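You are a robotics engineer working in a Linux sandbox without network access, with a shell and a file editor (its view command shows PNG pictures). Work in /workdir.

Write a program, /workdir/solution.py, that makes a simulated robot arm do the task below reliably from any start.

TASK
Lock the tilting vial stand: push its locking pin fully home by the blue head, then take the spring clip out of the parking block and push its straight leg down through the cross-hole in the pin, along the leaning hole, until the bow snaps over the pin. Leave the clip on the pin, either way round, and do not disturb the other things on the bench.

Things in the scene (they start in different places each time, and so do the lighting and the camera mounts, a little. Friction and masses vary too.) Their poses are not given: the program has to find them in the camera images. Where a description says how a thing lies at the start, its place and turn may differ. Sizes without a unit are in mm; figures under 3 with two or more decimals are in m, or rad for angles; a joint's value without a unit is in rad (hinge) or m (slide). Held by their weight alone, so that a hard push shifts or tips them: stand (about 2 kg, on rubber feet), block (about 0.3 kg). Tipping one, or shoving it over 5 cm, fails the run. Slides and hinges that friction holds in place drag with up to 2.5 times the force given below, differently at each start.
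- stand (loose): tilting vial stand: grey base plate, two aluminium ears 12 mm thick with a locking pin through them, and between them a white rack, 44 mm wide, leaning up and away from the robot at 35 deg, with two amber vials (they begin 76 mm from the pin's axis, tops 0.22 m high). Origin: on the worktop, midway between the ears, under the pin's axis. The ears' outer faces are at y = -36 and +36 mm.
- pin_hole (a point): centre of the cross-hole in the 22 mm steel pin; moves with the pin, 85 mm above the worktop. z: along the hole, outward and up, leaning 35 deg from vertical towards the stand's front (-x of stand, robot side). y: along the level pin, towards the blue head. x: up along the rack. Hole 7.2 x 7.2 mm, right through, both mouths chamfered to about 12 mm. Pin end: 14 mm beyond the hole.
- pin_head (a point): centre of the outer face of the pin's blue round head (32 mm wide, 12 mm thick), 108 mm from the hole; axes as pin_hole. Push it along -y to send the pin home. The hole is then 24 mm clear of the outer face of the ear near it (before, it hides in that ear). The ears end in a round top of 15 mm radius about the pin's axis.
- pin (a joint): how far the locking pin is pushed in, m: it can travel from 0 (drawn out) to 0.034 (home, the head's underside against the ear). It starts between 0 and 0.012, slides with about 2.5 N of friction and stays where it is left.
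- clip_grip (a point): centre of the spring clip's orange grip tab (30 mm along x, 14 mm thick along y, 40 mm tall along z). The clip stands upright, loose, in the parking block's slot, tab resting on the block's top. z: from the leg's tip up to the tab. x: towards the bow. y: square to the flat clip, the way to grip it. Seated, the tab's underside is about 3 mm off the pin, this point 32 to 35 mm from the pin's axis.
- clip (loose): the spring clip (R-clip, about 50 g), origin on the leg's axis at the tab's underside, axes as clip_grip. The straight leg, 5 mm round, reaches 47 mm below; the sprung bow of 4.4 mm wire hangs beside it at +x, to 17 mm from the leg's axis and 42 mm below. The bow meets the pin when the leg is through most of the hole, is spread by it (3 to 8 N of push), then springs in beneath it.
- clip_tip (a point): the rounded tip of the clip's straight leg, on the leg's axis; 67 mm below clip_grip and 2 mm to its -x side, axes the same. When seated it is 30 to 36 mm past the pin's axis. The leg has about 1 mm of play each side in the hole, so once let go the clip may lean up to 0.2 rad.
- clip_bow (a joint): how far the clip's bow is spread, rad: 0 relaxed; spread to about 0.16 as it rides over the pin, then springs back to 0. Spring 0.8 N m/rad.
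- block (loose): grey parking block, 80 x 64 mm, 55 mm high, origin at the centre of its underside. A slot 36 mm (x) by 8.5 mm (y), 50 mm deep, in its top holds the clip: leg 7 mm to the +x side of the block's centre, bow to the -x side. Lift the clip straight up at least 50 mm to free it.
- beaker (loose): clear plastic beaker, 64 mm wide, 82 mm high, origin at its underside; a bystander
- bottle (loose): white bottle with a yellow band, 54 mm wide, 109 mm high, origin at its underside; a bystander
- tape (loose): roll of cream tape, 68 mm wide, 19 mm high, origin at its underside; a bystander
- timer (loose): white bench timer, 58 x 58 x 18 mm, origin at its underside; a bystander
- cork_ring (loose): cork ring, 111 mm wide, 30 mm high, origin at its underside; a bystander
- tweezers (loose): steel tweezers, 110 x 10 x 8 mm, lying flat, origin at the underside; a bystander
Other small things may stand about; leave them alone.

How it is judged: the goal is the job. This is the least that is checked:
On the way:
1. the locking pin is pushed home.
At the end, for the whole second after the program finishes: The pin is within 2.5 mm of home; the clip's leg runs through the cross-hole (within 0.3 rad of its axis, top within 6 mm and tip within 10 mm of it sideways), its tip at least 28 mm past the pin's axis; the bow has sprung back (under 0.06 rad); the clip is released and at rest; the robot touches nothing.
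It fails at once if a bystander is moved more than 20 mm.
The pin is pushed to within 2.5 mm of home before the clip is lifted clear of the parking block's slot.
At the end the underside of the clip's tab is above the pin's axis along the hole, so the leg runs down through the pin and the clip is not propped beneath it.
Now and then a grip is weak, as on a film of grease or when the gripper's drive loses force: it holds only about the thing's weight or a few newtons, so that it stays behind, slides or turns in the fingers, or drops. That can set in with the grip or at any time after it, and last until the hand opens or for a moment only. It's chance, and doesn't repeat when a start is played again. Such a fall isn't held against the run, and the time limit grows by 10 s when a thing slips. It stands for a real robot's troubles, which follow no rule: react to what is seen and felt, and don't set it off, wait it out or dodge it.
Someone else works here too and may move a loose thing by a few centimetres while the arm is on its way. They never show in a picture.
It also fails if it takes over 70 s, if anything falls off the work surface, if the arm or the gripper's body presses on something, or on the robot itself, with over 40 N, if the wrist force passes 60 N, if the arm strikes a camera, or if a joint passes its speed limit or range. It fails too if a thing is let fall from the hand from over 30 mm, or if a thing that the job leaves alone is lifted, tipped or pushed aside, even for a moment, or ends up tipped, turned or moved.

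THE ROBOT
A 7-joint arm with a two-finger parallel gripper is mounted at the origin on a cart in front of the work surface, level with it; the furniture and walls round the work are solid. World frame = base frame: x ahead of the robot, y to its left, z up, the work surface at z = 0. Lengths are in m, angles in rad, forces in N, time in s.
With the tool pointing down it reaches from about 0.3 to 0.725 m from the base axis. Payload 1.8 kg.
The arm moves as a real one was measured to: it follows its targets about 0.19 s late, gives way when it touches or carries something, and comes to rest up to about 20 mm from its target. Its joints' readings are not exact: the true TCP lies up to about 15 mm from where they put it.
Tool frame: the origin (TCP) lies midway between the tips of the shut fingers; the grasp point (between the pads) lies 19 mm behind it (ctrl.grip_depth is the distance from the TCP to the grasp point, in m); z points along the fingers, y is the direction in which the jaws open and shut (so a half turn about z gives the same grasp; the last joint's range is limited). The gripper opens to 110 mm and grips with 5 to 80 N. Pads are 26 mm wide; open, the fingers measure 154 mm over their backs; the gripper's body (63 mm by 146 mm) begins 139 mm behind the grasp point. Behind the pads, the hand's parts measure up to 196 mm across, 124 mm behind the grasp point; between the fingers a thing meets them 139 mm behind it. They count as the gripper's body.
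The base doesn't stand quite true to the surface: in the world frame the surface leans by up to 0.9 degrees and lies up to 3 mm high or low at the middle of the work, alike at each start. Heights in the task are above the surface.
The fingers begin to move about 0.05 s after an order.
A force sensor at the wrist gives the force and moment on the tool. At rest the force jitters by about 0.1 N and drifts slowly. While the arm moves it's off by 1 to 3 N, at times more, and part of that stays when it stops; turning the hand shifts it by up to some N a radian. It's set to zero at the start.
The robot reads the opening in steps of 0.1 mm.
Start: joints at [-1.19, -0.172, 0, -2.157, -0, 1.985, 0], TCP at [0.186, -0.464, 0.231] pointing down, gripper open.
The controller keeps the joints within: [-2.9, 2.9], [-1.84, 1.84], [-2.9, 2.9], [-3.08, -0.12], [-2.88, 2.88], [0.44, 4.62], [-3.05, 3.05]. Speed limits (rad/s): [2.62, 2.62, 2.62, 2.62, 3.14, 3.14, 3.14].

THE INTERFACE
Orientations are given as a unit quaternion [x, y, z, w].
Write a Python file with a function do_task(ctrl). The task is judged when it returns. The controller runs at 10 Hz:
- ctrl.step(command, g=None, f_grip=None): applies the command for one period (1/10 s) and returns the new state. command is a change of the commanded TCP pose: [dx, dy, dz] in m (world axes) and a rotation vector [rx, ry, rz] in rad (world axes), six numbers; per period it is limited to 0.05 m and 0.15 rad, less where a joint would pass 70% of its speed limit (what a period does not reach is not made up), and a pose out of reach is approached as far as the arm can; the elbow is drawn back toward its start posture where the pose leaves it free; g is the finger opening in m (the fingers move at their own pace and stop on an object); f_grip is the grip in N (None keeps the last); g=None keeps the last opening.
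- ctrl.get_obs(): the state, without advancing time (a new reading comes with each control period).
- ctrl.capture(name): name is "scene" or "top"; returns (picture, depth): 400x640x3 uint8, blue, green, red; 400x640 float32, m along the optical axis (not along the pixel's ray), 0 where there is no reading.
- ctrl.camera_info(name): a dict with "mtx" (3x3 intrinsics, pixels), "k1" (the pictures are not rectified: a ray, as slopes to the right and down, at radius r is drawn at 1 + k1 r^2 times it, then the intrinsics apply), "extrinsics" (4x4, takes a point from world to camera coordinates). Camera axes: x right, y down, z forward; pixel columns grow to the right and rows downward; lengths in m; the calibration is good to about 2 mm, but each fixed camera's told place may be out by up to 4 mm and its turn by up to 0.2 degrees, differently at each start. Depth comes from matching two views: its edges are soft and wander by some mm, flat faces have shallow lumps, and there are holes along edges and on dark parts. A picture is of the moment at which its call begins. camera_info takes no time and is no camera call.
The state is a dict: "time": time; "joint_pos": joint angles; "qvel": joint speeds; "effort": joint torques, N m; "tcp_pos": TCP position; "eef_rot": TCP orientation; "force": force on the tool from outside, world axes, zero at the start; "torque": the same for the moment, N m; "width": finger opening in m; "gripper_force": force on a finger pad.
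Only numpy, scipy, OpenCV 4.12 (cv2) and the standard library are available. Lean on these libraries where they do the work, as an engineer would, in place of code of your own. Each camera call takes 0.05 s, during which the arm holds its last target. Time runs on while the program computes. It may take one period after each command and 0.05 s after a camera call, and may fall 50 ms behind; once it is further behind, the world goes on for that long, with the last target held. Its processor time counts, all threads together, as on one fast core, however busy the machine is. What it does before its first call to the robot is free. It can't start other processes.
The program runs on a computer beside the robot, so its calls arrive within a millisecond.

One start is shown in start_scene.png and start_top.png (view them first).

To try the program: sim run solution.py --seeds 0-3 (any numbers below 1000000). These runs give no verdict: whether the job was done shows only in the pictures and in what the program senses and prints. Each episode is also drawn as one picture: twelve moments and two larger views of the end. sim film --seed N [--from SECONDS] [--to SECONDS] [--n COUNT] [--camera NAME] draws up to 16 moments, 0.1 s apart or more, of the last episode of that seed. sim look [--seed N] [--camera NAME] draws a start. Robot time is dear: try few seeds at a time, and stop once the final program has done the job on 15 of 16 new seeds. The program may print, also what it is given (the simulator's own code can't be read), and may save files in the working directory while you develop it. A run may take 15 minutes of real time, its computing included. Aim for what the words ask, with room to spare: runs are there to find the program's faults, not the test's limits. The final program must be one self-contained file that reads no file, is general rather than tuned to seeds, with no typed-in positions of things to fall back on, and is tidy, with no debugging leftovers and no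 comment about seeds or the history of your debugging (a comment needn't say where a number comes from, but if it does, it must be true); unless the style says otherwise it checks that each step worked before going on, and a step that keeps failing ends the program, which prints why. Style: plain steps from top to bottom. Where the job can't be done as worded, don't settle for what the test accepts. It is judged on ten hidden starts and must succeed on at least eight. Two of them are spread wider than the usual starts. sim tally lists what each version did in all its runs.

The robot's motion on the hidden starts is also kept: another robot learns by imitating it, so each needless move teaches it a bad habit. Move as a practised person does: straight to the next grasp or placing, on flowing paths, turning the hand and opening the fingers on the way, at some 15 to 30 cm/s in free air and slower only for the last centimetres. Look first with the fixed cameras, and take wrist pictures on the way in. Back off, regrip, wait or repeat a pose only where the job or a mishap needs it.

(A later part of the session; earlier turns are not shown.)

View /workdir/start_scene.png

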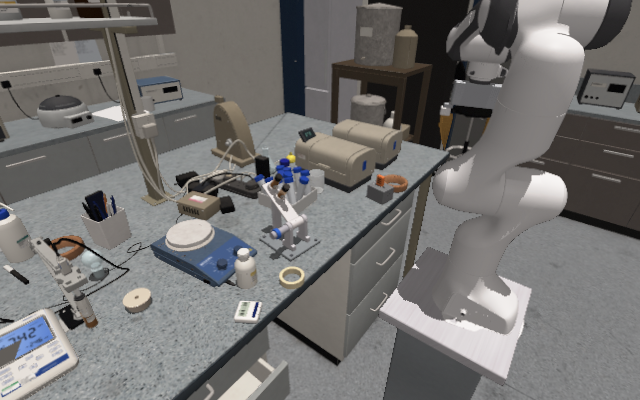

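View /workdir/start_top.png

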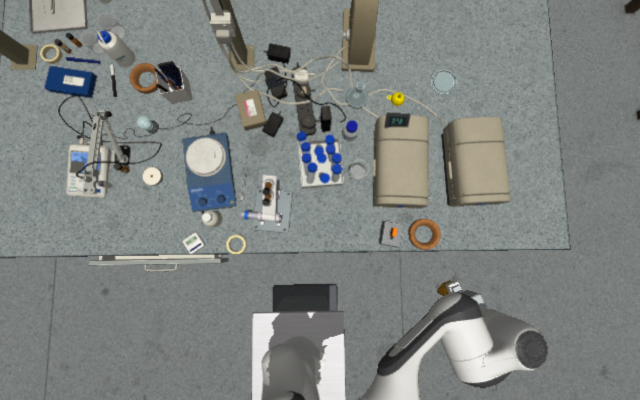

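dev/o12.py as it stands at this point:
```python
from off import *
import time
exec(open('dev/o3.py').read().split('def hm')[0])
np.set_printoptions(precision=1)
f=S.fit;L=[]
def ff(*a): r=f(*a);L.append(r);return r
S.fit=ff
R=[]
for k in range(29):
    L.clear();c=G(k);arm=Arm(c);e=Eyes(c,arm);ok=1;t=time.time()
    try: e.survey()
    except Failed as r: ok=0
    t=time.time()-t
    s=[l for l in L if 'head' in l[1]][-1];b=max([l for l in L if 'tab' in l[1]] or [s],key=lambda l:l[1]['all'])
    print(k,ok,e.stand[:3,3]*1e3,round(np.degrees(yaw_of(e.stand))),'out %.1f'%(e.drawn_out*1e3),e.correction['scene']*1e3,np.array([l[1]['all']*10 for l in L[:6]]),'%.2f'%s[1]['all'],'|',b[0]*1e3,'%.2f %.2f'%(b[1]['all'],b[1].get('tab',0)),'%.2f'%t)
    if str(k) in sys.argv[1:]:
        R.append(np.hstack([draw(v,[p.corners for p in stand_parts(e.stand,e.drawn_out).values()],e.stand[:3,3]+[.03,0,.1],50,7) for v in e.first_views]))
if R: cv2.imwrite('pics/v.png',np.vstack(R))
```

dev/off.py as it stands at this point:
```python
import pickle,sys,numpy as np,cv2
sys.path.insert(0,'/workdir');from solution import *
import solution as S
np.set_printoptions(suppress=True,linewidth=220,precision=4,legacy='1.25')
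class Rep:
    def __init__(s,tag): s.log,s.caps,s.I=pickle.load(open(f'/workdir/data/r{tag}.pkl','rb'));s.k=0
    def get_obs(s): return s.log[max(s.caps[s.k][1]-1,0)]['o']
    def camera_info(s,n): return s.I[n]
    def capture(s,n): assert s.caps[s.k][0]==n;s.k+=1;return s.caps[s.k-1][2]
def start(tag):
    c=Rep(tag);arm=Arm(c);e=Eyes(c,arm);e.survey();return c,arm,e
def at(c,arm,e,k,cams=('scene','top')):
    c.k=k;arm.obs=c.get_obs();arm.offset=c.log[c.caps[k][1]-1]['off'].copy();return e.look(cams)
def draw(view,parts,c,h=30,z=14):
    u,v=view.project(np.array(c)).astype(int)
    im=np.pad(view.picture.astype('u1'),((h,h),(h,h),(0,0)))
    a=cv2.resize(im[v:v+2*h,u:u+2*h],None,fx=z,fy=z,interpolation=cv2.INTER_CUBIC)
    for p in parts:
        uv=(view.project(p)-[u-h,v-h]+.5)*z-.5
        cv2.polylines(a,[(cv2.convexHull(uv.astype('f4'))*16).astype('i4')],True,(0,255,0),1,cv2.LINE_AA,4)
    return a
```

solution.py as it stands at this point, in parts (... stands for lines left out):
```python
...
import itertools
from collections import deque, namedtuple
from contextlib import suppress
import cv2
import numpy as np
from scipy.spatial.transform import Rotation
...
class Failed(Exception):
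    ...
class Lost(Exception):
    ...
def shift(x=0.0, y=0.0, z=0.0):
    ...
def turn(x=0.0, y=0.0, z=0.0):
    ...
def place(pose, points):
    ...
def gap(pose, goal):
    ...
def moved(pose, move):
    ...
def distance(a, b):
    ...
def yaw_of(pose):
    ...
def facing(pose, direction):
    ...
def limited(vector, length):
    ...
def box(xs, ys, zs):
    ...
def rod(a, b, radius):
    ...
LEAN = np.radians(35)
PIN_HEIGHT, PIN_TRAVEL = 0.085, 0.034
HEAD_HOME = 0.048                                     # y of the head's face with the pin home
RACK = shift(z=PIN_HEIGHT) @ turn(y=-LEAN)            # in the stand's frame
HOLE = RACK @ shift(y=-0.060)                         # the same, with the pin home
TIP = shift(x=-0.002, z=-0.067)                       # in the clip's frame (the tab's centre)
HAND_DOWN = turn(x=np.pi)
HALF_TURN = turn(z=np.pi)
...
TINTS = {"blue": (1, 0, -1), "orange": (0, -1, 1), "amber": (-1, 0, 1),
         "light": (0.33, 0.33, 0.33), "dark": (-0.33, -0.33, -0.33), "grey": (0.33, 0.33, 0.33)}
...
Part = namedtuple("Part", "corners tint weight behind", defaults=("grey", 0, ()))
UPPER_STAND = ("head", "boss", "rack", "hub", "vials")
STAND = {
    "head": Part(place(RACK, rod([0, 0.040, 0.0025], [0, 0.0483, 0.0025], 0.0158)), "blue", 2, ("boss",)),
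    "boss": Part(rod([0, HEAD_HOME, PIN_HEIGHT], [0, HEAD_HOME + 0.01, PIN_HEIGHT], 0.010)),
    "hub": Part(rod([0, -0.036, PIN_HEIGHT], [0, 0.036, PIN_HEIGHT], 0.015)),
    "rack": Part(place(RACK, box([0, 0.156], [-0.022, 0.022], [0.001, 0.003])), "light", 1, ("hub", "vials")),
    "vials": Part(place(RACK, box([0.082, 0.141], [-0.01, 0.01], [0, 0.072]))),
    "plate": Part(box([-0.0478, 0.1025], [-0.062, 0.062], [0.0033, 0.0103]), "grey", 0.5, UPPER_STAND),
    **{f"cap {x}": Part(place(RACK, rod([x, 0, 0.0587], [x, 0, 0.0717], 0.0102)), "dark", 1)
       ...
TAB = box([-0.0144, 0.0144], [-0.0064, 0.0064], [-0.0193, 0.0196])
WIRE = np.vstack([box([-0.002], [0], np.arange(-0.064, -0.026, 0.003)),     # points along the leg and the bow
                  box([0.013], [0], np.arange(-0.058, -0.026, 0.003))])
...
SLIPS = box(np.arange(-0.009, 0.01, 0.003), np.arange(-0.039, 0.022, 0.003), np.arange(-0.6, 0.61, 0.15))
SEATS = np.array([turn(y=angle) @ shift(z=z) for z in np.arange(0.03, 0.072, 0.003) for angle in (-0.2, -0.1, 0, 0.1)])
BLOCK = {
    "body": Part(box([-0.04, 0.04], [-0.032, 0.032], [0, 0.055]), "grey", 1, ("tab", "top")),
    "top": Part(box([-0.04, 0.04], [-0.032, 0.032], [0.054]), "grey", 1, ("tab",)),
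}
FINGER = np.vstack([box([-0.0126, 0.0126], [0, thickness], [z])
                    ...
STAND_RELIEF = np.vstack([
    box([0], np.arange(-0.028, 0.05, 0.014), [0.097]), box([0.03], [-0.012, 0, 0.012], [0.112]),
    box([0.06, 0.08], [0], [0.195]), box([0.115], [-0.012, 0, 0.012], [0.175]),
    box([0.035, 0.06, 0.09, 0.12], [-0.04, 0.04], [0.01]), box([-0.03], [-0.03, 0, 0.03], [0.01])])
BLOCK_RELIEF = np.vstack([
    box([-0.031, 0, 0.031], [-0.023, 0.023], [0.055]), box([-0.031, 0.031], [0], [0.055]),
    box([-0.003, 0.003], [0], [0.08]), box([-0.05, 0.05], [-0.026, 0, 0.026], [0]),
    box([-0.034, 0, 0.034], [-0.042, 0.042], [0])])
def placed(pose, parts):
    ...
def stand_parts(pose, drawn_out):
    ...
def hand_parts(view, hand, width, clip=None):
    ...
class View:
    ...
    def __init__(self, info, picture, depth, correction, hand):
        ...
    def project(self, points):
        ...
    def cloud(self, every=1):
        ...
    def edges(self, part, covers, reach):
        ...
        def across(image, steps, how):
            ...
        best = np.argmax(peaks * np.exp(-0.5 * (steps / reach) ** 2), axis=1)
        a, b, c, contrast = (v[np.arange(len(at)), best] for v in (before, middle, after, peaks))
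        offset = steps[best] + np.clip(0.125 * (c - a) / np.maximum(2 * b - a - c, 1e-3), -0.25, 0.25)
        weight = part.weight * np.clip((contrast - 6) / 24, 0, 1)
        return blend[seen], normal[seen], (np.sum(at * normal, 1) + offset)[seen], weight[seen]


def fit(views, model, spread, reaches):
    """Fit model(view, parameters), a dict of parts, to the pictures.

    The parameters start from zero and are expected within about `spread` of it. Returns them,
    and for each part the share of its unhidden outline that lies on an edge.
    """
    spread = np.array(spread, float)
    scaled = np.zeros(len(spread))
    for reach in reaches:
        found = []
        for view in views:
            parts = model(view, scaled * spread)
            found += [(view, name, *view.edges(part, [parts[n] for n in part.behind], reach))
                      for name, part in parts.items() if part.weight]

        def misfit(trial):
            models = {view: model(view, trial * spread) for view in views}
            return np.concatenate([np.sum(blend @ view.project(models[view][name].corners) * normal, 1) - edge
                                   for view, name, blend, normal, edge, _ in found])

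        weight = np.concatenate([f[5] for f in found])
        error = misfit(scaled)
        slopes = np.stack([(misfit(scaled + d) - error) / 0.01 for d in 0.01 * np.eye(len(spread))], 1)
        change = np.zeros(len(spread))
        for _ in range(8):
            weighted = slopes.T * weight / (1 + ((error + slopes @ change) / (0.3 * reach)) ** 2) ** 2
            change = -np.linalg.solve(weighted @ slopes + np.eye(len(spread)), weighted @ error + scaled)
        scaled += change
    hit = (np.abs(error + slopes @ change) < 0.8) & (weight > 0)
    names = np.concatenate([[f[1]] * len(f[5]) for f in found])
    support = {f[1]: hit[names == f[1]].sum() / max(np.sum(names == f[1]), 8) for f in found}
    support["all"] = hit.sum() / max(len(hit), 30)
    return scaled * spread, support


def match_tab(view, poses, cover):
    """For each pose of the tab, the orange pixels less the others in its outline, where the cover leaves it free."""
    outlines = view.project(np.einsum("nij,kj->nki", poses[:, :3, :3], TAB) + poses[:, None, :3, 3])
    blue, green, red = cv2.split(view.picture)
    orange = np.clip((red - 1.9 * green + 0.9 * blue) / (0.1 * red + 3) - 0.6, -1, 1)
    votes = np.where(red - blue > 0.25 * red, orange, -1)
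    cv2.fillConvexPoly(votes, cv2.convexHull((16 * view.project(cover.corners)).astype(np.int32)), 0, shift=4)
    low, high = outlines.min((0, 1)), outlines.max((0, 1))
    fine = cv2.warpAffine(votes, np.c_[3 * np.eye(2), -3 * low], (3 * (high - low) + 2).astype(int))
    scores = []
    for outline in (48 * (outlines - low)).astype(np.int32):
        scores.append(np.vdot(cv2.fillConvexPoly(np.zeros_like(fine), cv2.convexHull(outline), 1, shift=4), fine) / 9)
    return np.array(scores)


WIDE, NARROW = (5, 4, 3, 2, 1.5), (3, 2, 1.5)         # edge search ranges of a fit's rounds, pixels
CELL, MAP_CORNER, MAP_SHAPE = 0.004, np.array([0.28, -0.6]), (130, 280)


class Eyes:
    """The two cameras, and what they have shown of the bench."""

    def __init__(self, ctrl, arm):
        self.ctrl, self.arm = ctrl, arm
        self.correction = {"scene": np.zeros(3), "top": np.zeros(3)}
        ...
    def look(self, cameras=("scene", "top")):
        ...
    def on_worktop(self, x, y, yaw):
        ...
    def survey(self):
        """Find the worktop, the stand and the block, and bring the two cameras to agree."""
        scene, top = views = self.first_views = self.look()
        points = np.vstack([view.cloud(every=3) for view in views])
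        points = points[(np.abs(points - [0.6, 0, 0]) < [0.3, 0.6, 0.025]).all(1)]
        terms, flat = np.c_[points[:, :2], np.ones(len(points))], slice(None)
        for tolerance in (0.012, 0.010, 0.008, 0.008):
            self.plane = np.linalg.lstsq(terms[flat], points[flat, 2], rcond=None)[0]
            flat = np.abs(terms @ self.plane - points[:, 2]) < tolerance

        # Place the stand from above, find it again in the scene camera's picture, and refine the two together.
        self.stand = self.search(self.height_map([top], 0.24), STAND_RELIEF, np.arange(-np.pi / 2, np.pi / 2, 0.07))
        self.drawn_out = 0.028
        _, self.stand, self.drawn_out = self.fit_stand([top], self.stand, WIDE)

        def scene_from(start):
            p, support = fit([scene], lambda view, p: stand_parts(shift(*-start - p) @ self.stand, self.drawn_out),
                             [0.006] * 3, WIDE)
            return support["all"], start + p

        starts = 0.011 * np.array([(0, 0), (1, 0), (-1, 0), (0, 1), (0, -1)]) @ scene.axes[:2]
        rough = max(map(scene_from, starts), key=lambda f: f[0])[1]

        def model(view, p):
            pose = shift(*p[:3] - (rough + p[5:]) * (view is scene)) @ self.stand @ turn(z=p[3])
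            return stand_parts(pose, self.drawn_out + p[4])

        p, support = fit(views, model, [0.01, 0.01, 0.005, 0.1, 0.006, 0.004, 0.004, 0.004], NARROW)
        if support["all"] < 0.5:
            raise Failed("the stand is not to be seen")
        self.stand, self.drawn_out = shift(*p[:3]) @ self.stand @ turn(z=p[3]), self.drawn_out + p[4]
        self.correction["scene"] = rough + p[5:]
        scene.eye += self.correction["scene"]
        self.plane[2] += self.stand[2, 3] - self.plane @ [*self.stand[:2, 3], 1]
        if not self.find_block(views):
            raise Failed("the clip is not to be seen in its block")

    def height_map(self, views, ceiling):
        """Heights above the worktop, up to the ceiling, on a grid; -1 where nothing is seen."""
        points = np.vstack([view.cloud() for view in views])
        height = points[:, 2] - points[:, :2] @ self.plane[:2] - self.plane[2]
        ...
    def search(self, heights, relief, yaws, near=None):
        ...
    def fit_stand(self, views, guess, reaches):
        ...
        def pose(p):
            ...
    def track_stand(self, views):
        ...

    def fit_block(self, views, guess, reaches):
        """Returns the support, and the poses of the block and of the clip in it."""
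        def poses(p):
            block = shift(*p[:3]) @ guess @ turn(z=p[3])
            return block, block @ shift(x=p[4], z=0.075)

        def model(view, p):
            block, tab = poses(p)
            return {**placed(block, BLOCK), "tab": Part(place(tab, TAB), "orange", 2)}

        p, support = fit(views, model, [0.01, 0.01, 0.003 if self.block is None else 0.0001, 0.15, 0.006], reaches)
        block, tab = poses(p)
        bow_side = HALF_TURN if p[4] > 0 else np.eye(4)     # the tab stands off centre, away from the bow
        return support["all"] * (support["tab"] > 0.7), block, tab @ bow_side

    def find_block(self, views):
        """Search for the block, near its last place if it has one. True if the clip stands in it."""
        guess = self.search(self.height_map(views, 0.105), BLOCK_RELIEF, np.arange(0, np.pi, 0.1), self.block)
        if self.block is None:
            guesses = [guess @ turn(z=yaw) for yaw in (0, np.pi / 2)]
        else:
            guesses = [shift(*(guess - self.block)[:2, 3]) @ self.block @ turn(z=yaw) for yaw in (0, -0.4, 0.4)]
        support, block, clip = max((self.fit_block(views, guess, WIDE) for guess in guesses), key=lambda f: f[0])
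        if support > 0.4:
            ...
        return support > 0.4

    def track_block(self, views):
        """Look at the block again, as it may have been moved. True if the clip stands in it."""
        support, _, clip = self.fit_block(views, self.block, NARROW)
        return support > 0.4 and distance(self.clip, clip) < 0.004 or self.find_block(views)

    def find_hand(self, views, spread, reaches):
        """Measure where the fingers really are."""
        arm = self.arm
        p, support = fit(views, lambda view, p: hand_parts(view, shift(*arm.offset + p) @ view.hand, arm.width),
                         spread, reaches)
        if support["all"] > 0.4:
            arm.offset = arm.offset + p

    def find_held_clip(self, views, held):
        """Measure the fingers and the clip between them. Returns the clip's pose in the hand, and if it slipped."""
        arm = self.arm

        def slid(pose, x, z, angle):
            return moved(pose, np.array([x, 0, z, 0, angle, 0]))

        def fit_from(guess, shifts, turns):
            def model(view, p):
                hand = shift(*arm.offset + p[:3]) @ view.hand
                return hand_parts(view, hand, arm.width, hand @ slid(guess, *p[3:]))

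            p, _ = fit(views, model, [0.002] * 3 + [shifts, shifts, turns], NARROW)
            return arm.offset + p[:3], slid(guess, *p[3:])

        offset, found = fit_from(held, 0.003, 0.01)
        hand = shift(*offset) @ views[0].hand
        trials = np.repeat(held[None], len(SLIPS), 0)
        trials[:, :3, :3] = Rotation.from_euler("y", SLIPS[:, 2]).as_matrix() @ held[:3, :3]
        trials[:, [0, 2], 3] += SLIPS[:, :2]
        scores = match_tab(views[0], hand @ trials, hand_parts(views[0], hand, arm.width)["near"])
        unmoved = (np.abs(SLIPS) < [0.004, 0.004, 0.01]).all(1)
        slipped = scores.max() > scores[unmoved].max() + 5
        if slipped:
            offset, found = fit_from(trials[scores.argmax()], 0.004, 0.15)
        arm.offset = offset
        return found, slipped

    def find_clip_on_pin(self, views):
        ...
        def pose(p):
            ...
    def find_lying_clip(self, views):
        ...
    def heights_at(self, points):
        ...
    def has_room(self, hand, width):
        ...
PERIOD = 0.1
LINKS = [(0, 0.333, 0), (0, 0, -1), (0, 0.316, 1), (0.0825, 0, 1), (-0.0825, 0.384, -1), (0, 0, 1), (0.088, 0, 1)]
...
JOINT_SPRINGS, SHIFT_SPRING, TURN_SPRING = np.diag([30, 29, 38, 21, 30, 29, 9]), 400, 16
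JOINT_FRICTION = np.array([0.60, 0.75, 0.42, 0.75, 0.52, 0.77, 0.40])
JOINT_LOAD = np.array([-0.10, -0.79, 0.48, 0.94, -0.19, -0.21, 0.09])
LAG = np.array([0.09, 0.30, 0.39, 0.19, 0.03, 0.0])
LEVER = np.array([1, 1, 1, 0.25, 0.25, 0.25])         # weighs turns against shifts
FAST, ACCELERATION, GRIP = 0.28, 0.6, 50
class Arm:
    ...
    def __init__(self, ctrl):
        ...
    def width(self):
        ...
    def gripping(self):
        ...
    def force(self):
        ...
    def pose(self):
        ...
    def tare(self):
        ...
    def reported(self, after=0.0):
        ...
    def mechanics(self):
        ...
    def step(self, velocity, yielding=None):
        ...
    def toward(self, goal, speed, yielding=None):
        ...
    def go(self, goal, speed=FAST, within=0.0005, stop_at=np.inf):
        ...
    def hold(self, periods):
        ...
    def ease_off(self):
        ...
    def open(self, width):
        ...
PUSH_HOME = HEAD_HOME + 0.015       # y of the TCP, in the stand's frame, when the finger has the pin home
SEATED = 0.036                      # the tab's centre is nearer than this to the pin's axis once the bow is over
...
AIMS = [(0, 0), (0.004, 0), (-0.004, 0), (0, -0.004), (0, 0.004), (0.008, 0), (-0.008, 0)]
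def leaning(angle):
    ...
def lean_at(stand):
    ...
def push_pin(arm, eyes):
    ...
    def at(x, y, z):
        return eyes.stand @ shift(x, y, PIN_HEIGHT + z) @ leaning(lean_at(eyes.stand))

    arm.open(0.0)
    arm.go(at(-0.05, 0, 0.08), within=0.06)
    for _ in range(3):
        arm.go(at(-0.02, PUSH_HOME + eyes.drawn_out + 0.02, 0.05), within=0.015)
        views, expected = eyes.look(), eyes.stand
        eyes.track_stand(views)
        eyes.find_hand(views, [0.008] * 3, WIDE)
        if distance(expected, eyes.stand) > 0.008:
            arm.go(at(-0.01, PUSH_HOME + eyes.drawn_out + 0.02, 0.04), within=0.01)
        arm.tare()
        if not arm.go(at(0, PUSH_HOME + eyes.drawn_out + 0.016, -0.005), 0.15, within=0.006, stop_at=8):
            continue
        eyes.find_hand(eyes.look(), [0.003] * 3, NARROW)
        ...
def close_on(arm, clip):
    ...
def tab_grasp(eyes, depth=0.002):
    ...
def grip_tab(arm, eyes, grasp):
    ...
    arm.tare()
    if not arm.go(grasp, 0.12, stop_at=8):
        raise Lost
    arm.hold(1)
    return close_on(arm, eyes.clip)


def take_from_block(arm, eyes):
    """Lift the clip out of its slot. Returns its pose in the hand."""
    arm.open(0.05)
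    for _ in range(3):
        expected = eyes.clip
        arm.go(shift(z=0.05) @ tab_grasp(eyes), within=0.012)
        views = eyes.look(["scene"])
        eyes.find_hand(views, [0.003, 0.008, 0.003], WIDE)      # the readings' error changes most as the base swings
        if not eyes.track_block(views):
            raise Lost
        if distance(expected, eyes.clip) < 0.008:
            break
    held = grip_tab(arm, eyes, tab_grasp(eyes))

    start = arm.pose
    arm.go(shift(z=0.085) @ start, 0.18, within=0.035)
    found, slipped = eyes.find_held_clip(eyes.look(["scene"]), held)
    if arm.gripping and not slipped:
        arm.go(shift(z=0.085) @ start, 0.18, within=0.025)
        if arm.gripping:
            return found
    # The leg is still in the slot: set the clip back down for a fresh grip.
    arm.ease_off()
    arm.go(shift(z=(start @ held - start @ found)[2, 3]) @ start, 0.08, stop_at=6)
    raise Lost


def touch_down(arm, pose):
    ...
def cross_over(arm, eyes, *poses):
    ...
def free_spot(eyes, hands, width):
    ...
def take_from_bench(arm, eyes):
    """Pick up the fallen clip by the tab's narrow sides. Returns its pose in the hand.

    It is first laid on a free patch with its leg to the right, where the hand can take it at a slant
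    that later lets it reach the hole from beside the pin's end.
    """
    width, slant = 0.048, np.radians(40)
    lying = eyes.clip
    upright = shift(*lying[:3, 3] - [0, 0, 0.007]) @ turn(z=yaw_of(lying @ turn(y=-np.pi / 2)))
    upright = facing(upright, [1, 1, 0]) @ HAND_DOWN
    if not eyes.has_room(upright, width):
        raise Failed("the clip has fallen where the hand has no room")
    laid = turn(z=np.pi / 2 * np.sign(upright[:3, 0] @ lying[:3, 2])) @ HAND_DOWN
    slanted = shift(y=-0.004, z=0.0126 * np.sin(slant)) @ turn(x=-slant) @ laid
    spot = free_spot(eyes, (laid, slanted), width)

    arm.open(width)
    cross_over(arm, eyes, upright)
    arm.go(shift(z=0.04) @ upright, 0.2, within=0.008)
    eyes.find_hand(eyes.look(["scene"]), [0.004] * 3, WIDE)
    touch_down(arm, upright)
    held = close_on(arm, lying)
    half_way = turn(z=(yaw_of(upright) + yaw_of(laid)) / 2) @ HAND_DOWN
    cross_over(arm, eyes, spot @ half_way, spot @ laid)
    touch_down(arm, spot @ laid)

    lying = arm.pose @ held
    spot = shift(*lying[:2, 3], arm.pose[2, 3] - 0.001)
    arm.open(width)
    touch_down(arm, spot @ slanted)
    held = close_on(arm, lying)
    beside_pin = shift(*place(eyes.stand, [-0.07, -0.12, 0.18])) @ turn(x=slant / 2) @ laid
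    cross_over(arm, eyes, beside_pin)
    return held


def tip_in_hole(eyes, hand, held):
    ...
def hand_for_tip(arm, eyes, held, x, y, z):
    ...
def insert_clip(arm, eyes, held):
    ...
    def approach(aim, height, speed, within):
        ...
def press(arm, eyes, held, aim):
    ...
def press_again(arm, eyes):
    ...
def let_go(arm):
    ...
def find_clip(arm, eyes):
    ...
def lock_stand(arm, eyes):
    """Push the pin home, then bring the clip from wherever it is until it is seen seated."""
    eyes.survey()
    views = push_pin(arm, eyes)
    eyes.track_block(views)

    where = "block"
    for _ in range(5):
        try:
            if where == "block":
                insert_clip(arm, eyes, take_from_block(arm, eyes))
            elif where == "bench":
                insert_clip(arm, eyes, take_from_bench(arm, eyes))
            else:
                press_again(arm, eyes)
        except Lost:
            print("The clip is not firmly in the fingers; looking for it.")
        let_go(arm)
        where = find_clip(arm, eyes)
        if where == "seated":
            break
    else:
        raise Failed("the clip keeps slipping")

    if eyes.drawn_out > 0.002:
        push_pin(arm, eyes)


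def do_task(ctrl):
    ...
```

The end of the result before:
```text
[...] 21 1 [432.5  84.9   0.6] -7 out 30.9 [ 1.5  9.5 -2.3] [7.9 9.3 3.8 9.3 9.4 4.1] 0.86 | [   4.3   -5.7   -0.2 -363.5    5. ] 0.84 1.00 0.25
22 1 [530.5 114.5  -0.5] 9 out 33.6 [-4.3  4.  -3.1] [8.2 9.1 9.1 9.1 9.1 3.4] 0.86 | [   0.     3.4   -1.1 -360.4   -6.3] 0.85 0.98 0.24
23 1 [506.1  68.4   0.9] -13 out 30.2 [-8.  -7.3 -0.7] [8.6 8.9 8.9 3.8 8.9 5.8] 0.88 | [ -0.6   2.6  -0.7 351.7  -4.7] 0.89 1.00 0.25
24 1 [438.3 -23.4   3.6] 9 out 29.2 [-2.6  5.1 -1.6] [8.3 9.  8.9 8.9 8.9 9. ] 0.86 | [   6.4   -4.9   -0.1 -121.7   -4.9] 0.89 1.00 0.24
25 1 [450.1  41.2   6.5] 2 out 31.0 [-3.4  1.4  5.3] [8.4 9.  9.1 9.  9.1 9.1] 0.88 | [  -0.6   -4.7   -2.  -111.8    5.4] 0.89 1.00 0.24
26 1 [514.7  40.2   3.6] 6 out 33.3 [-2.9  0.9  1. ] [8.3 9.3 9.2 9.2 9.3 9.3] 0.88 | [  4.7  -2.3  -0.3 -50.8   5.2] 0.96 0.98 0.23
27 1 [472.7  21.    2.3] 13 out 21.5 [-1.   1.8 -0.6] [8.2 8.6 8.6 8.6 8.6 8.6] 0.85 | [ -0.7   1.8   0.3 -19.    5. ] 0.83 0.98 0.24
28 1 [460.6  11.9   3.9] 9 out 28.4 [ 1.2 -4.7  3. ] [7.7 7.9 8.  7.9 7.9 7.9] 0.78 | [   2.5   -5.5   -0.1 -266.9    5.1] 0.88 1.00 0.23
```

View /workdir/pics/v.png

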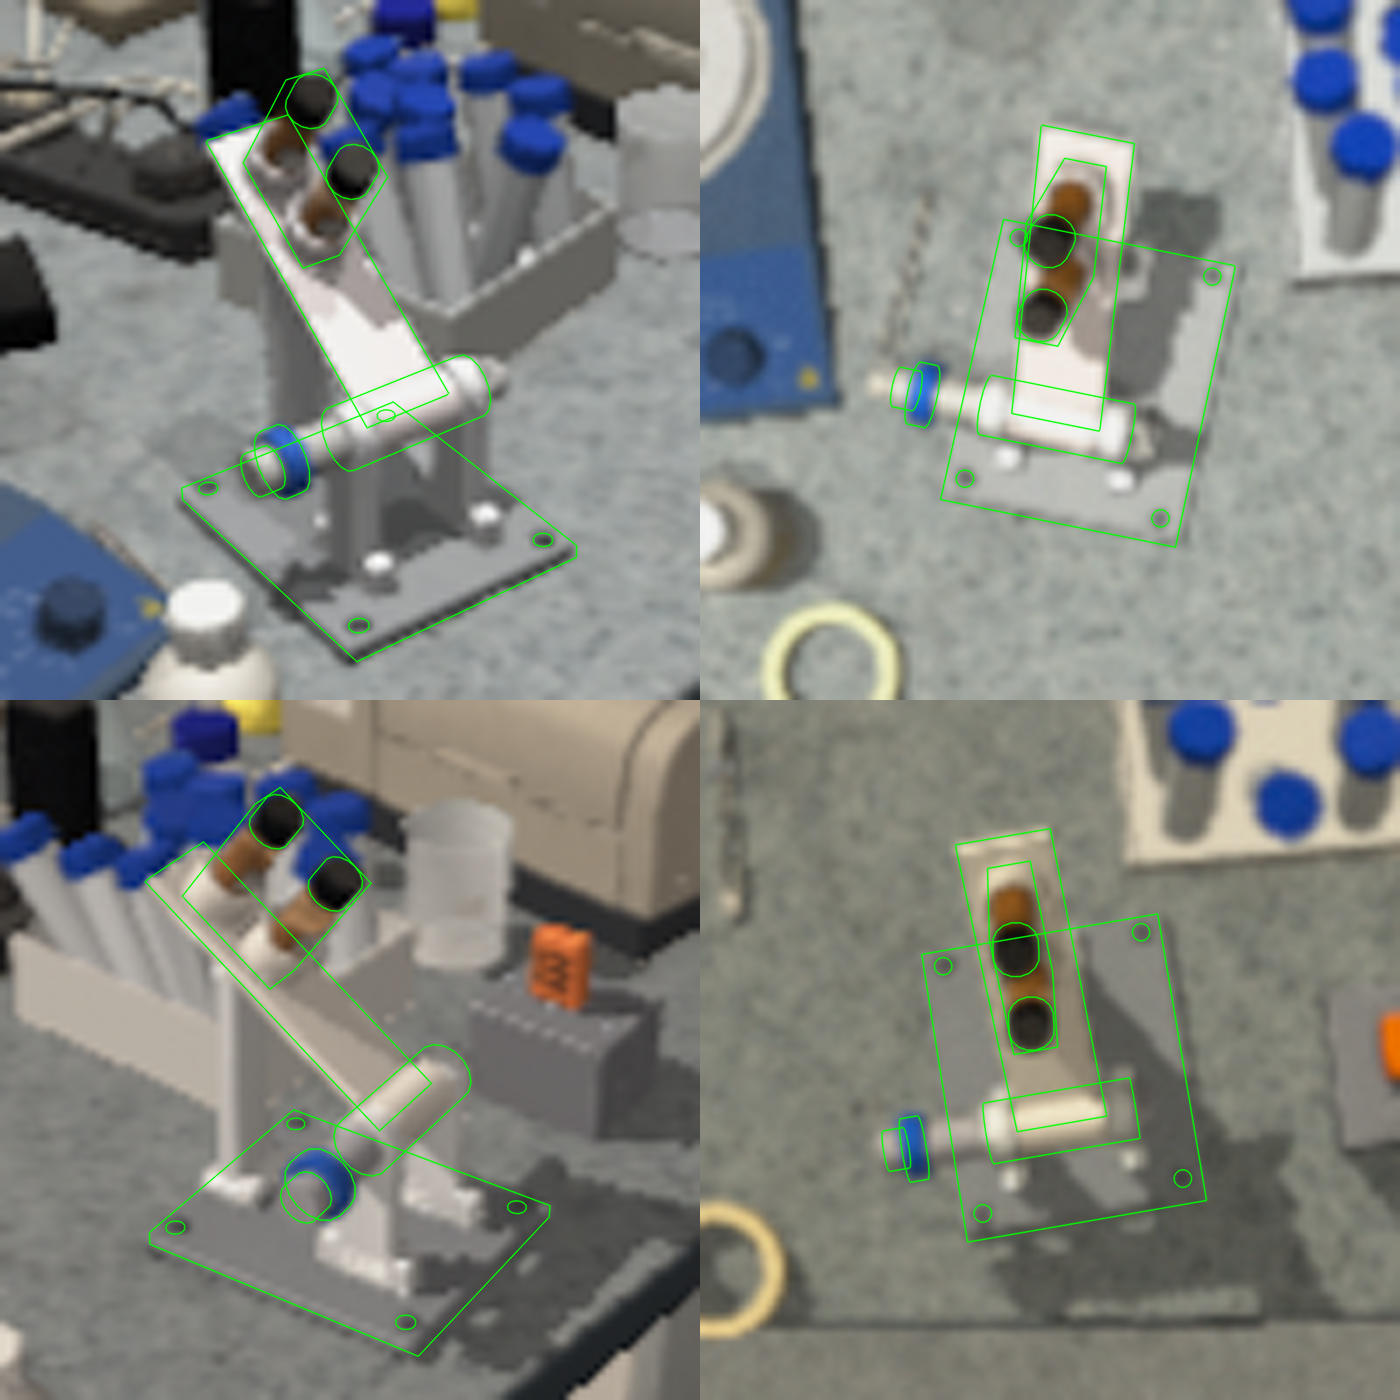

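```bash
cd /workdir && python3 - <<'E'
s=open('solution.py').read()
def rep(a,b):
    global s
    assert a in s,a
    s=s.replace(a,b)
rep("def fit(views, model, spread, reaches):","def fit(views, model, spread, reaches, start=0):")
rep("""    The parameters start from zero and are expected within about `spread` of it. Returns them,
    and for each part the share of its unhidden outline that lies on an edge.""","""    The parameters set out from `start` and are expected within about `spread` of zero. Returns them,
    and for each part the share of its unhidden outline that lies on an edge.""")
rep("    scaled = np.zeros(len(spread))\n    for reach","    scaled = start / spread\n    for reach")
a=s.index("        def scene_from");b=s.index("        self.plane[2] += ")
s=s[:a]+'''        def model(view, p):
            pose = shift(*p[:3] - p[5:] * (view is scene)) @ self.stand @ turn(z=p[3])
            return stand_parts(pose, self.drawn_out + p[4])

        rough, _ = best_fit([scene], lambda view, p: model(view, np.r_[np.zeros(5), p]), [0.006] * 3)
        p, support = fit(views, model, [0.01, 0.01, 0.005, 0.1, 0.006, 0.004, 0.004, 0.004], NARROW,
                         np.r_[np.zeros(5), rough])
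        if support["all"] < 0.5:
            raise Failed("the stand is not to be seen")
        self.stand, self.drawn_out = shift(*p[:3]) @ self.stand @ turn(z=p[3]), self.drawn_out + p[4]
        self.correction["scene"] = p[5:]
        scene.eye += p[5:]
'''+s[b:]
rep('''def match_tab(view''','''def best_fit(views, model, spread):
    """Fit a shift that may be large: set out from five places across the first picture and keep the best."""
    starts = 0.011 * np.array([(0, 0), (1, 0), (-1, 0), (0, 1), (0, -1)]) @ views[0].axes[:2]
    return max((fit(views, model, spread, WIDE, start) for start in starts), key=lambda f: f[1]["all"])


def match_tab(view''')
rep('''WIDE, NARROW = (5, 4, 3, 2, 1.5), (3, 2, 1.5)         # edge search ranges of a fit's rounds, pixels
''','')
rep('''def fit(views, model''','''WIDE, NARROW = (5, 4, 3, 2, 1.5), (3, 2, 1.5)         # edge search ranges of a fit's rounds, pixels


def fit(views, model''')
open('solution.py','w').write(s)
E
python3 dev/o12.py | cut -c1-170; cat > dev/o13.py <<'E'
from off import *
np.set_printoptions(precision=1)
r=np.random.default_rng(0)
for tag in '86743 61596 73542 74235 52376 02423 92995 40979 10117 72958 50557 75698 77343 33100 06110 12856 64186'.split():
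    c,arm,e=start(tag)
    v=at(c,arm,e,2);e.track_stand(v);S0,d0=e.stand,e.drawn_out
    arm.offset=np.zeros(3);e.find_hand(v,[.008]*3,WIDE);e.find_hand(v,[.008]*3,WIDE);o=arm.offset
    H=[];T=[]
    for d in (.012,.012,.016,.016,.02,.02):
        u=r.normal(size=3);arm.offset=o+d*u/np.linalg.norm(u);e.find_hand(v,[.008]*3,WIDE);H.append(np.linalg.norm(arm.offset-o))
    for d in (.005,.008,.012,.02,.03,.04,.05):
        a=r.uniform(0,6.3);e.stand=moved(S0,np.r_[d*np.cos(a),d*np.sin(a),0,0,0,r.uniform(-.2,.2)]);e.drawn_out=d0
        try: e.track_stand(v);T.append(distance(S0,e.stand))
        except Failed: T.append(.999)
    print(tag,o*1e3,'hand',np.array(H)*1e3,'stand',np.array(T)*1e3)
E
python3 dev/o13.py
```

```text
0 1 [563.  109.9  -1.6] 13 out 32.8 [-2.2  2.4 -1.8] [8.7 7.6 7.7 7.7 7.6 7.7] 0.81 | [-0.7  5.  -1.  96.7 -3.6] 0.65 0.94 0.27
1 1 [481.2  86.4   3. ] 9 out 24.8 [6.1 3.6 2.5] [8.  8.7 2.8 8.7 8.6 8.6] 0.84 | [  -1.    -1.8   -1.8 -483.4    5.5] 0.82 1.00 0.24
2 1 [480.1  55.5   0.6] -12 out 27.8 [ 3.3 -1.3  3.4] [7.9 9.  9.  9.  4.9 9. ] 0.86 | [  1.3  -1.   -2.3 -93.6  -5. ] 0.92 1.00 0.23
3 1 [528.2 105.9   2.1] 2 out 30.4 [-3.7 -1.6  0. ] [8.5 8.6 8.6 8.6 8.6 8.6] 0.86 | [  -0.8   -4.    -0.5 -204.6    5.1] 0.90 1.00 0.23
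4 1 [437.5  44.8   2.8] -11 out 29.8 [-4.   1.6 -1.5] [8.5 9.5 9.5 9.5 9.5 9.5] 0.89 | [   4.4   -1.3    1.8 -448.     4. ] 0.88 0.98 0.24
5 1 [447.1   8.4   3.9] -6 out 23.6 [-4.5 -1.  -0.8] [8.8 8.9 8.9 8.9 8.9 8.9] 0.88 | [-3.9  1.9 -0.1 -0.2 -4.1] 0.82 1.00 0.23
6 1 [509.4  48.1   5.3] 2 out 29.6 [-3.2 -1.9  0.6] [8.7 9.1 9.  9.1 9.1 9.1] 0.89 | [-1.   2.2 -1.6  9.1  3.9] 0.83 1.00 0.23
7 1 [608.1 110.8   0.8] -8 out 29.0 [3.  1.1 2.7] [8.5 9.  9.  9.  9.  9. ] 0.87 | [  -9.5   -8.2   -0.4 -115.    -4.3] 0.90 1.00 0.22
8 1 [435.7  27.7   6.4] 14 out 31.9 [-5.1 -0.4  0.5] [8.8 8.6 8.7 8.7 8.6 8.7] 0.86 | [  3.9  -4.8  -0.9 -93.    4.8] 0.89 1.00 0.23
9 1 [566.  101.1   2. ] -8 out 30.3 [5.4 2.  3. ] [8.9 8.3 8.3 8.4 8.3 8.4] 0.87 | [  0.2   0.3  -0.3 102.6  -5.6] 0.92 0.98 0.22
10 1 [455.6  -4.3   2.6] -13 out 26.5 [ 0.5  1.6 -0.9] [8.1 8.5 8.5 8.5 8.5 8.5] 0.84 | [  1.1   2.   -0.1 -76.   -4.8] 0.85 0.94 0.22
11 1 [448.7  35.    2.6] -13 out 25.0 [-3.5 -0.9 -0.2] [7.4 8.3 8.3 8.4 8.4 8.3] 0.79 | [  3.4  -0.    0.  118.9  -4.2] 0.86 1.00 0.22
12 1 [512.3 103.8   2.9] -11 out 22.8 [ 3.4  9.8 -1.4] [8.4 8.9 4.2 8.9 8.9 4. ] 0.88 | [  -0.4    0.6   -0.2 -159.2    4.3] 0.87 1.00 0.22
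13 1 [523.   75.7   2.8] 3 out 31.8 [-5.2 -3.6 -0.1] [8.5 8.6 8.6 8.7 3.8 8.7] 0.84 | [   0.9   -0.1   -0.3 -177.     5.3] 0.77 0.94 0.23
14 1 [507.7 115.3   3.1] -5 out 21.6 [2.  6.9 0. ] [8.3 8.8 4.  8.8 8.8 3.7] 0.86 | [   0.5    3.    -1.3 -107.     4.8] 0.87 1.00 0.23
15 1 [573.4 104.8   4.1] -6 out 28.9 [2.6 2.7 1.1] [8.5 8.9 8.9 8.9 8.9 8.9] 0.88 | [-0.5 -3.6  1.5 96.8 -6.1] 0.91 0.98 0.24
16 1 [491.2  58.5   6.2] -7 out 25.1 [3.7 4.  2.8] [9.  9.3 9.3 9.3 9.3 9.3] 0.93 | [ 0.3 -1.2 -1.3 74.1  5.2] 0.87 1.00 0.22
17 1 [510.   69.5   5.5] 13 out 24.2 [-0.1  4.3 -0.8] [8.1 8.5 8.5 8.5 8.5 8.5] 0.83 | [  1.7   0.2  -0.1 141.9   5.3] 0.89 0.86 0.22
18 1 [563.3 100.3   1.8] 7 out 30.6 [0.9 2.1 1.2] [8.3 9.5 9.5 9.4 9.4 9.5] 0.88 | [  2.2  -2.   -0.  -49.7   6.2] 0.92 1.00 0.22
19 1 [441.   34.6   4.5] 4 out 27.1 [-6.1 -4.   0.9] [8.8 8.7 8.7 5.6 8.6 8.7] 0.87 | [  1.8  -0.1  -0.4 132.8   4.8] 0.85 1.00 0.23
20 1 [443.3  34.9   3. ] -3 out 22.8 [-3.3 -1.2  0.4] [8.8 9.4 9.5 9.5 9.5 9.4] 0.91 | [   2.5   -0.7   -1.6 -182.5    4.6] 0.84 1.00 0.22
21 1 [432.2  84.5   3.4] -6 out 30.8 [ 2.5  7.4 -1. ] [7.9 9.3 4.3 9.3 9.3 3.8] 0.87 | [   3.9   -1.4   -0.  -361.9    5.2] 0.82 1.00 0.22
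22 1 [530.2 114.2   2. ] 9 out 33.5 [-3.3  2.4 -1.9] [8.2 9.1 9.1 9.1 9.1 3.7] 0.86 | [-0.   3.9 -1.  28.2 -6.1] 0.88 1.00 0.22
23 1 [506.4  68.5   0.1] -13 out 30.5 [-7.8 -6.7 -1.2] [8.6 8.9 9.  3.5 8.9 9. ] 0.88 | [ -0.4   2.6  -0.8 351.5  -4.7] 0.91 1.00 0.22
24 1 [438.2 -23.6   5.4] 9 out 29.4 [-1.3  3.1 -1.4] [8.3 9.  9.  9.  9.  9. ] 0.86 | [  6.4  -0.8  -0.3 139.5  -4.8] 0.89 0.98 0.22
25 1 [450.3  41.4   4.1] 2 out 31.0 [-2.1  0.3  1.7] [8.4 9.  9.  9.  9.  9. ] 0.88 | [  0.1  -4.8  -2.5 312.9  -5.1] 0.88 1.00 0.22
26 1 [514.8  40.3   3.5] 6 out 33.3 [-2.   0.1  0.1] [8.3 9.3 9.3 9.3 9.3 9.3] 0.87 | [  5.   -2.2  -0.3 -50.6   5.2] 0.96 1.00 0.23
27 1 [472.6  20.9   3.1] 13 out 21.4 [-0.5  1.  -0.4] [8.2 8.6 8.6 8.6 8.5 8.5] 0.85 | [ -0.7   1.9   0.3 -19.6   4.9] 0.84 1.00 0.23
28 1 [460.8  12.1   1.4] 9 out 28.6 [ 0.4 -3.3  1.5] [7.7 7.9 7.9 8.  7.9 7.9] 0.77 | [  2.6  -1.7  -0.3 329.2  -5.1] 0.89 1.00 0.22
86743 [-2.8  1.5 -4.4] hand [ 1.2  1.1  0.7  0.6 20.4 19.6] stand [0.1 0.2 0.  0.  0.  0.  0. ]
61596 [-5.3 -3.5 -3.9] hand [ 1.9  3.   1.5  0.2  4.  20. ] stand [0.1 0.1 0.2 0.1 0.  0.1 0. ]
73542 [-8.5  3.2 -5.6] hand [0.4 0.5 0.8 0.3 0.8 0.7] stand [0.2 0.1 0.  0.  0.1 0.  0. ]
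74235 [-6.   1.  -0.6] hand [ 1.   0.8  1.1  0.9 20.   1.3] stand [0.  0.  0.1 0.  0.  0.  0. ]
52376 [-4.3 -2.6 -1.2] hand [ 1.   0.9  0.6  1.4 20.   0.5] stand [0.1 0.  0.  0.  0.  0.  0. ]
02423 [-4.9  1.2 -3.8] hand [0.4 0.6 0.8 0.1 1.1 1.5] stand [0.1 0.1 0.1 0.  0.  0.  0. ]
92995 [-6.2 -0.4  0.9] hand [ 0.3  1.8  2.7  2.8 20.   1.4] stand [0.1 0.  0.  0.  0.  0.  0. ]
40979 [ 0.7  1.6 -4.4] hand [0.7 3.1 2.  4.3 5.9 2.7] stand [0.  0.  0.2 0.  0.  0.  0. ]
10117 [-3.9  3.7 -6. ] hand [0.4 0.4 0.4 0.5 0.9 0.7] stand [0.  0.2 0.1 0.  0.1 0.  0.1]
72958 [-11.5  -2.2  -3.5] hand [1.1 0.9 0.6 1.2 0.3 1. ] stand [0. 0. 0. 0. 0. 0. 0.]
50557 [-4.   3.7 -3.8] hand [ 0.5  0.6  0.6  0.4 20.   0.4] stand [0.  0.  0.  0.  0.1 0.  0. ]
75698 [-1.9 -0.6 -3.3] hand [ 0.6  0.4  1.6  1.2  3.1 20. ] stand [0.1 0.2 0.2 0.2 0.2 0.2 0.2]
77343 [-6.2  5.8 -5.3] hand [ 1.2  0.6 15.7  2.2  3.1 17.8] stand [0.1 0.  0.1 0.1 0.  0.  0.1]
33100 [-7.   0.5 -0.3] hand [ 0.3  0.2  0.9  0.3  1.3 17.5] stand [0.1 0.1 0.1 0.1 0.1 0.1 0.1]
06110 [-6.9 -2.4 -6.3] hand [1.4 1.  0.8 3.9 1.1 4.1] stand [0.1 0.1 0.1 0.1 0.1 0.  0.1]
12856 [-7.9  1.7 -4. ] hand [ 0.6  0.3  0.3  0.7 15.9  2.5] stand [0.  0.1 0.  0.1 0.  0.  0.1]
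64186 [-3.8  3.7 -6.9] hand [2.7 2.8 3.9 3.7 2.3 1.9] stand [0. 0. 0. 0. 0. 0. 0.]
```

```bash
cd /workdir && python3 - <<'E'
s=open('solution.py').read()
def rep(a,b):
    global s
    assert a in s,a
    s=s.replace(a,b)
a=s.index("    def find_hand(");b=s.index("    def find_held_clip")
s=s[:a]+'''    def find_hand(self, views, spread):
        """Measure where the fingers really are, expecting them within about `spread` of where they are thought."""
        arm = self.arm

        def model(view, p):
            return hand_parts(view, shift(*arm.offset + p) @ view.hand, arm.width)

        p, support = best_fit(views, model, spread) if max(spread) > 0.005 else fit(views, model, spread, NARROW)
        if support["all"] > 0.4:
            arm.offset = arm.offset + p

'''+s[b:]
rep("[0.008] * 3, WIDE)","[0.008] * 3)");rep("[0.003] * 3, NARROW)","[0.003] * 3)");rep("[0.003, 0.008, 0.003], WIDE)  ","[0.003, 0.008, 0.003])");rep("[0.004] * 3, WIDE)","[0.006] * 3)")
open('solution.py','w').write(s)
E
grep -n "find_hand" solution.py; sed -i 's/,WIDE)/)/g' dev/o13.py; cat >> dev/o13.py <<'E'
    k=[k for k,(n,i,_) in enumerate(c.caps) if n=='scene' and i and 'take_from_block' in c.log[i-1]['stack']][0]
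    v=at(c,arm,e,k,['scene']);o=arm.offset;p,_=fit(v,lambda view,p:hand_parts(view,shift(*o+p)@view.hand,arm.width),[.003,.008,.003],WIDE)
    e.find_hand(v,[.003,.008,.003]);print('      block look',p*1e3,(arm.offset-o-p)*1e3)
E
python3 dev/o13.py
```

```text
415:    def find_hand(self, views, spread):
670:        eyes.find_hand(views, [0.008] * 3)
676:        eyes.find_hand(eyes.look(), [0.003] * 3)
736:        eyes.find_hand(views, [0.003, 0.008, 0.003])    # the readings' error changes most as the base swings
806:    eyes.find_hand(eyes.look(["scene"]), [0.006] * 3)
86743 [-2.8  1.5 -4.4] hand [1.  1.1 0.6 0.8 0.3 0.4] stand [0.1 0.2 0.  0.  0.  0.  0. ]
      block look [ 1.4  7.9 -0.3] [ 0. -0. -0.]
61596 [-5.3 -3.5 -3.9] hand [1.2 3.  1.5 0.3 4.  0.5] stand [0.1 0.1 0.2 0.1 0.  0.1 0. ]
      block look [2.6 6.  0.9] [ 0.  -0.   0.1]
73542 [-8.5  3.2 -5.7] hand [0.5 0.5 0.8 0.4 0.8 0.7] stand [0.2 0.1 0.  0.  0.1 0.  0. ]
      block look [ 1.6  7.7 -0.3] [-0.  0. -0.]
74235 [-6.   1.  -0.6] hand [1.  0.8 1.  0.9 0.3 1.3] stand [0.  0.  0.1 0.  0.  0.  0. ]
      block look [3.4 9.7 0.4] [ 0. -0.  0.]
52376 [-4.4 -2.8 -1.1] hand [1.1 0.8 0.4 1.6 0.4 0.5] stand [0.1 0.  0.  0.  0.  0.  0. ]
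      block look [ 2.2  8.9 -0.3] [-0.  0. -0.]
02423 [-4.9  1.2 -3.8] hand [0.4 0.8 0.9 0.1 0.8 1.5] stand [0.1 0.1 0.1 0.  0.  0.  0. ]
      block look [2.3 7.2 0.5] [-0.  0.  0.]
92995 [-6.2 -0.5  1. ] hand [0.3 1.8 2.5 2.8 3.2 1.4] stand [0.1 0.  0.  0.  0.  0.  0. ]
      block look [ 1.1  7.5 -0.7] [0. 0. 0.]
40979 [ 0.7  1.6 -4.4] hand [0.8 3.1 1.9 4.3 0.5 2.1] stand [0.  0.  0.2 0.  0.  0.  0. ]
      block look [2.3 7.4 0.3] [-0.  0.  0.]
10117 [-3.9  3.8 -6.1] hand [0.4 0.3 0.5 0.4 1.  0.5] stand [0.  0.2 0.1 0.  0.1 0.  0.1]
      block look [3.1 8.5 1.4] [0. 0. 0.]
72958 [-11.5  -2.2  -3.5] hand [1.1 0.9 0.6 1.1 0.3 0.8] stand [0. 0. 0. 0. 0. 0. 0.]
      block look [2.4 8.  0.7] [0.  0.  0.1]
50557 [-4.   3.7 -3.8] hand [0.5 0.6 0.5 0.4 0.6 0.4] stand [0.  0.  0.  0.  0.1 0.  0. ]
      block look [ 2.1 11.2  0.3] [-0.  0.  0.]
75698 [-1.8 -0.5 -3.6] hand [0.4 0.4 1.8 1.3 2.9 0.4] stand [0.1 0.2 0.2 0.2 0.2 0.2 0.2]
      block look [1.9 8.9 0. ] [0. 0. 0.]
77343 [-6.2  5.8 -5.2] hand [ 1.2  0.8  2.9  2.   3.1 17.9] stand [0.1 0.  0.1 0.1 0.  0.  0.1]
      block look [2.6 6.7 1.9] [0. 0. 0.]
33100 [-7.   0.5 -0.3] hand [0.3 0.2 1.1 0.3 1.3 0.5] stand [0.1 0.1 0.1 0.1 0.1 0.1 0.1]
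      block look [ 2.2 10.2 -0.7] [ 0.  0. -0.]
06110 [-6.9 -2.4 -6.3] hand [1.3 1.  0.9 3.4 1.1 3.4] stand [0.1 0.1 0.1 0.1 0.1 0.  0.1]
      block look [ 1.6  7.7 -0.5] [-0.   0.1 -0. ]
12856 [-7.9  1.7 -4. ] hand [0.6 0.2 0.4 0.7 1.4 2.7] stand [0.  0.1 0.  0.1 0.  0.  0.1]
      block look [ 1.5  7.9 -0.5] [ 0.  0. -0.]
64186 [-3.8  3.7 -6.9] hand [2.6 2.8 3.8 3.8 2.2 2.3] stand [0. 0. 0. 0. 0. 0. 0.]
      block look [ 2.2  9.5 -0.1] [-0. -0. -0.]
```

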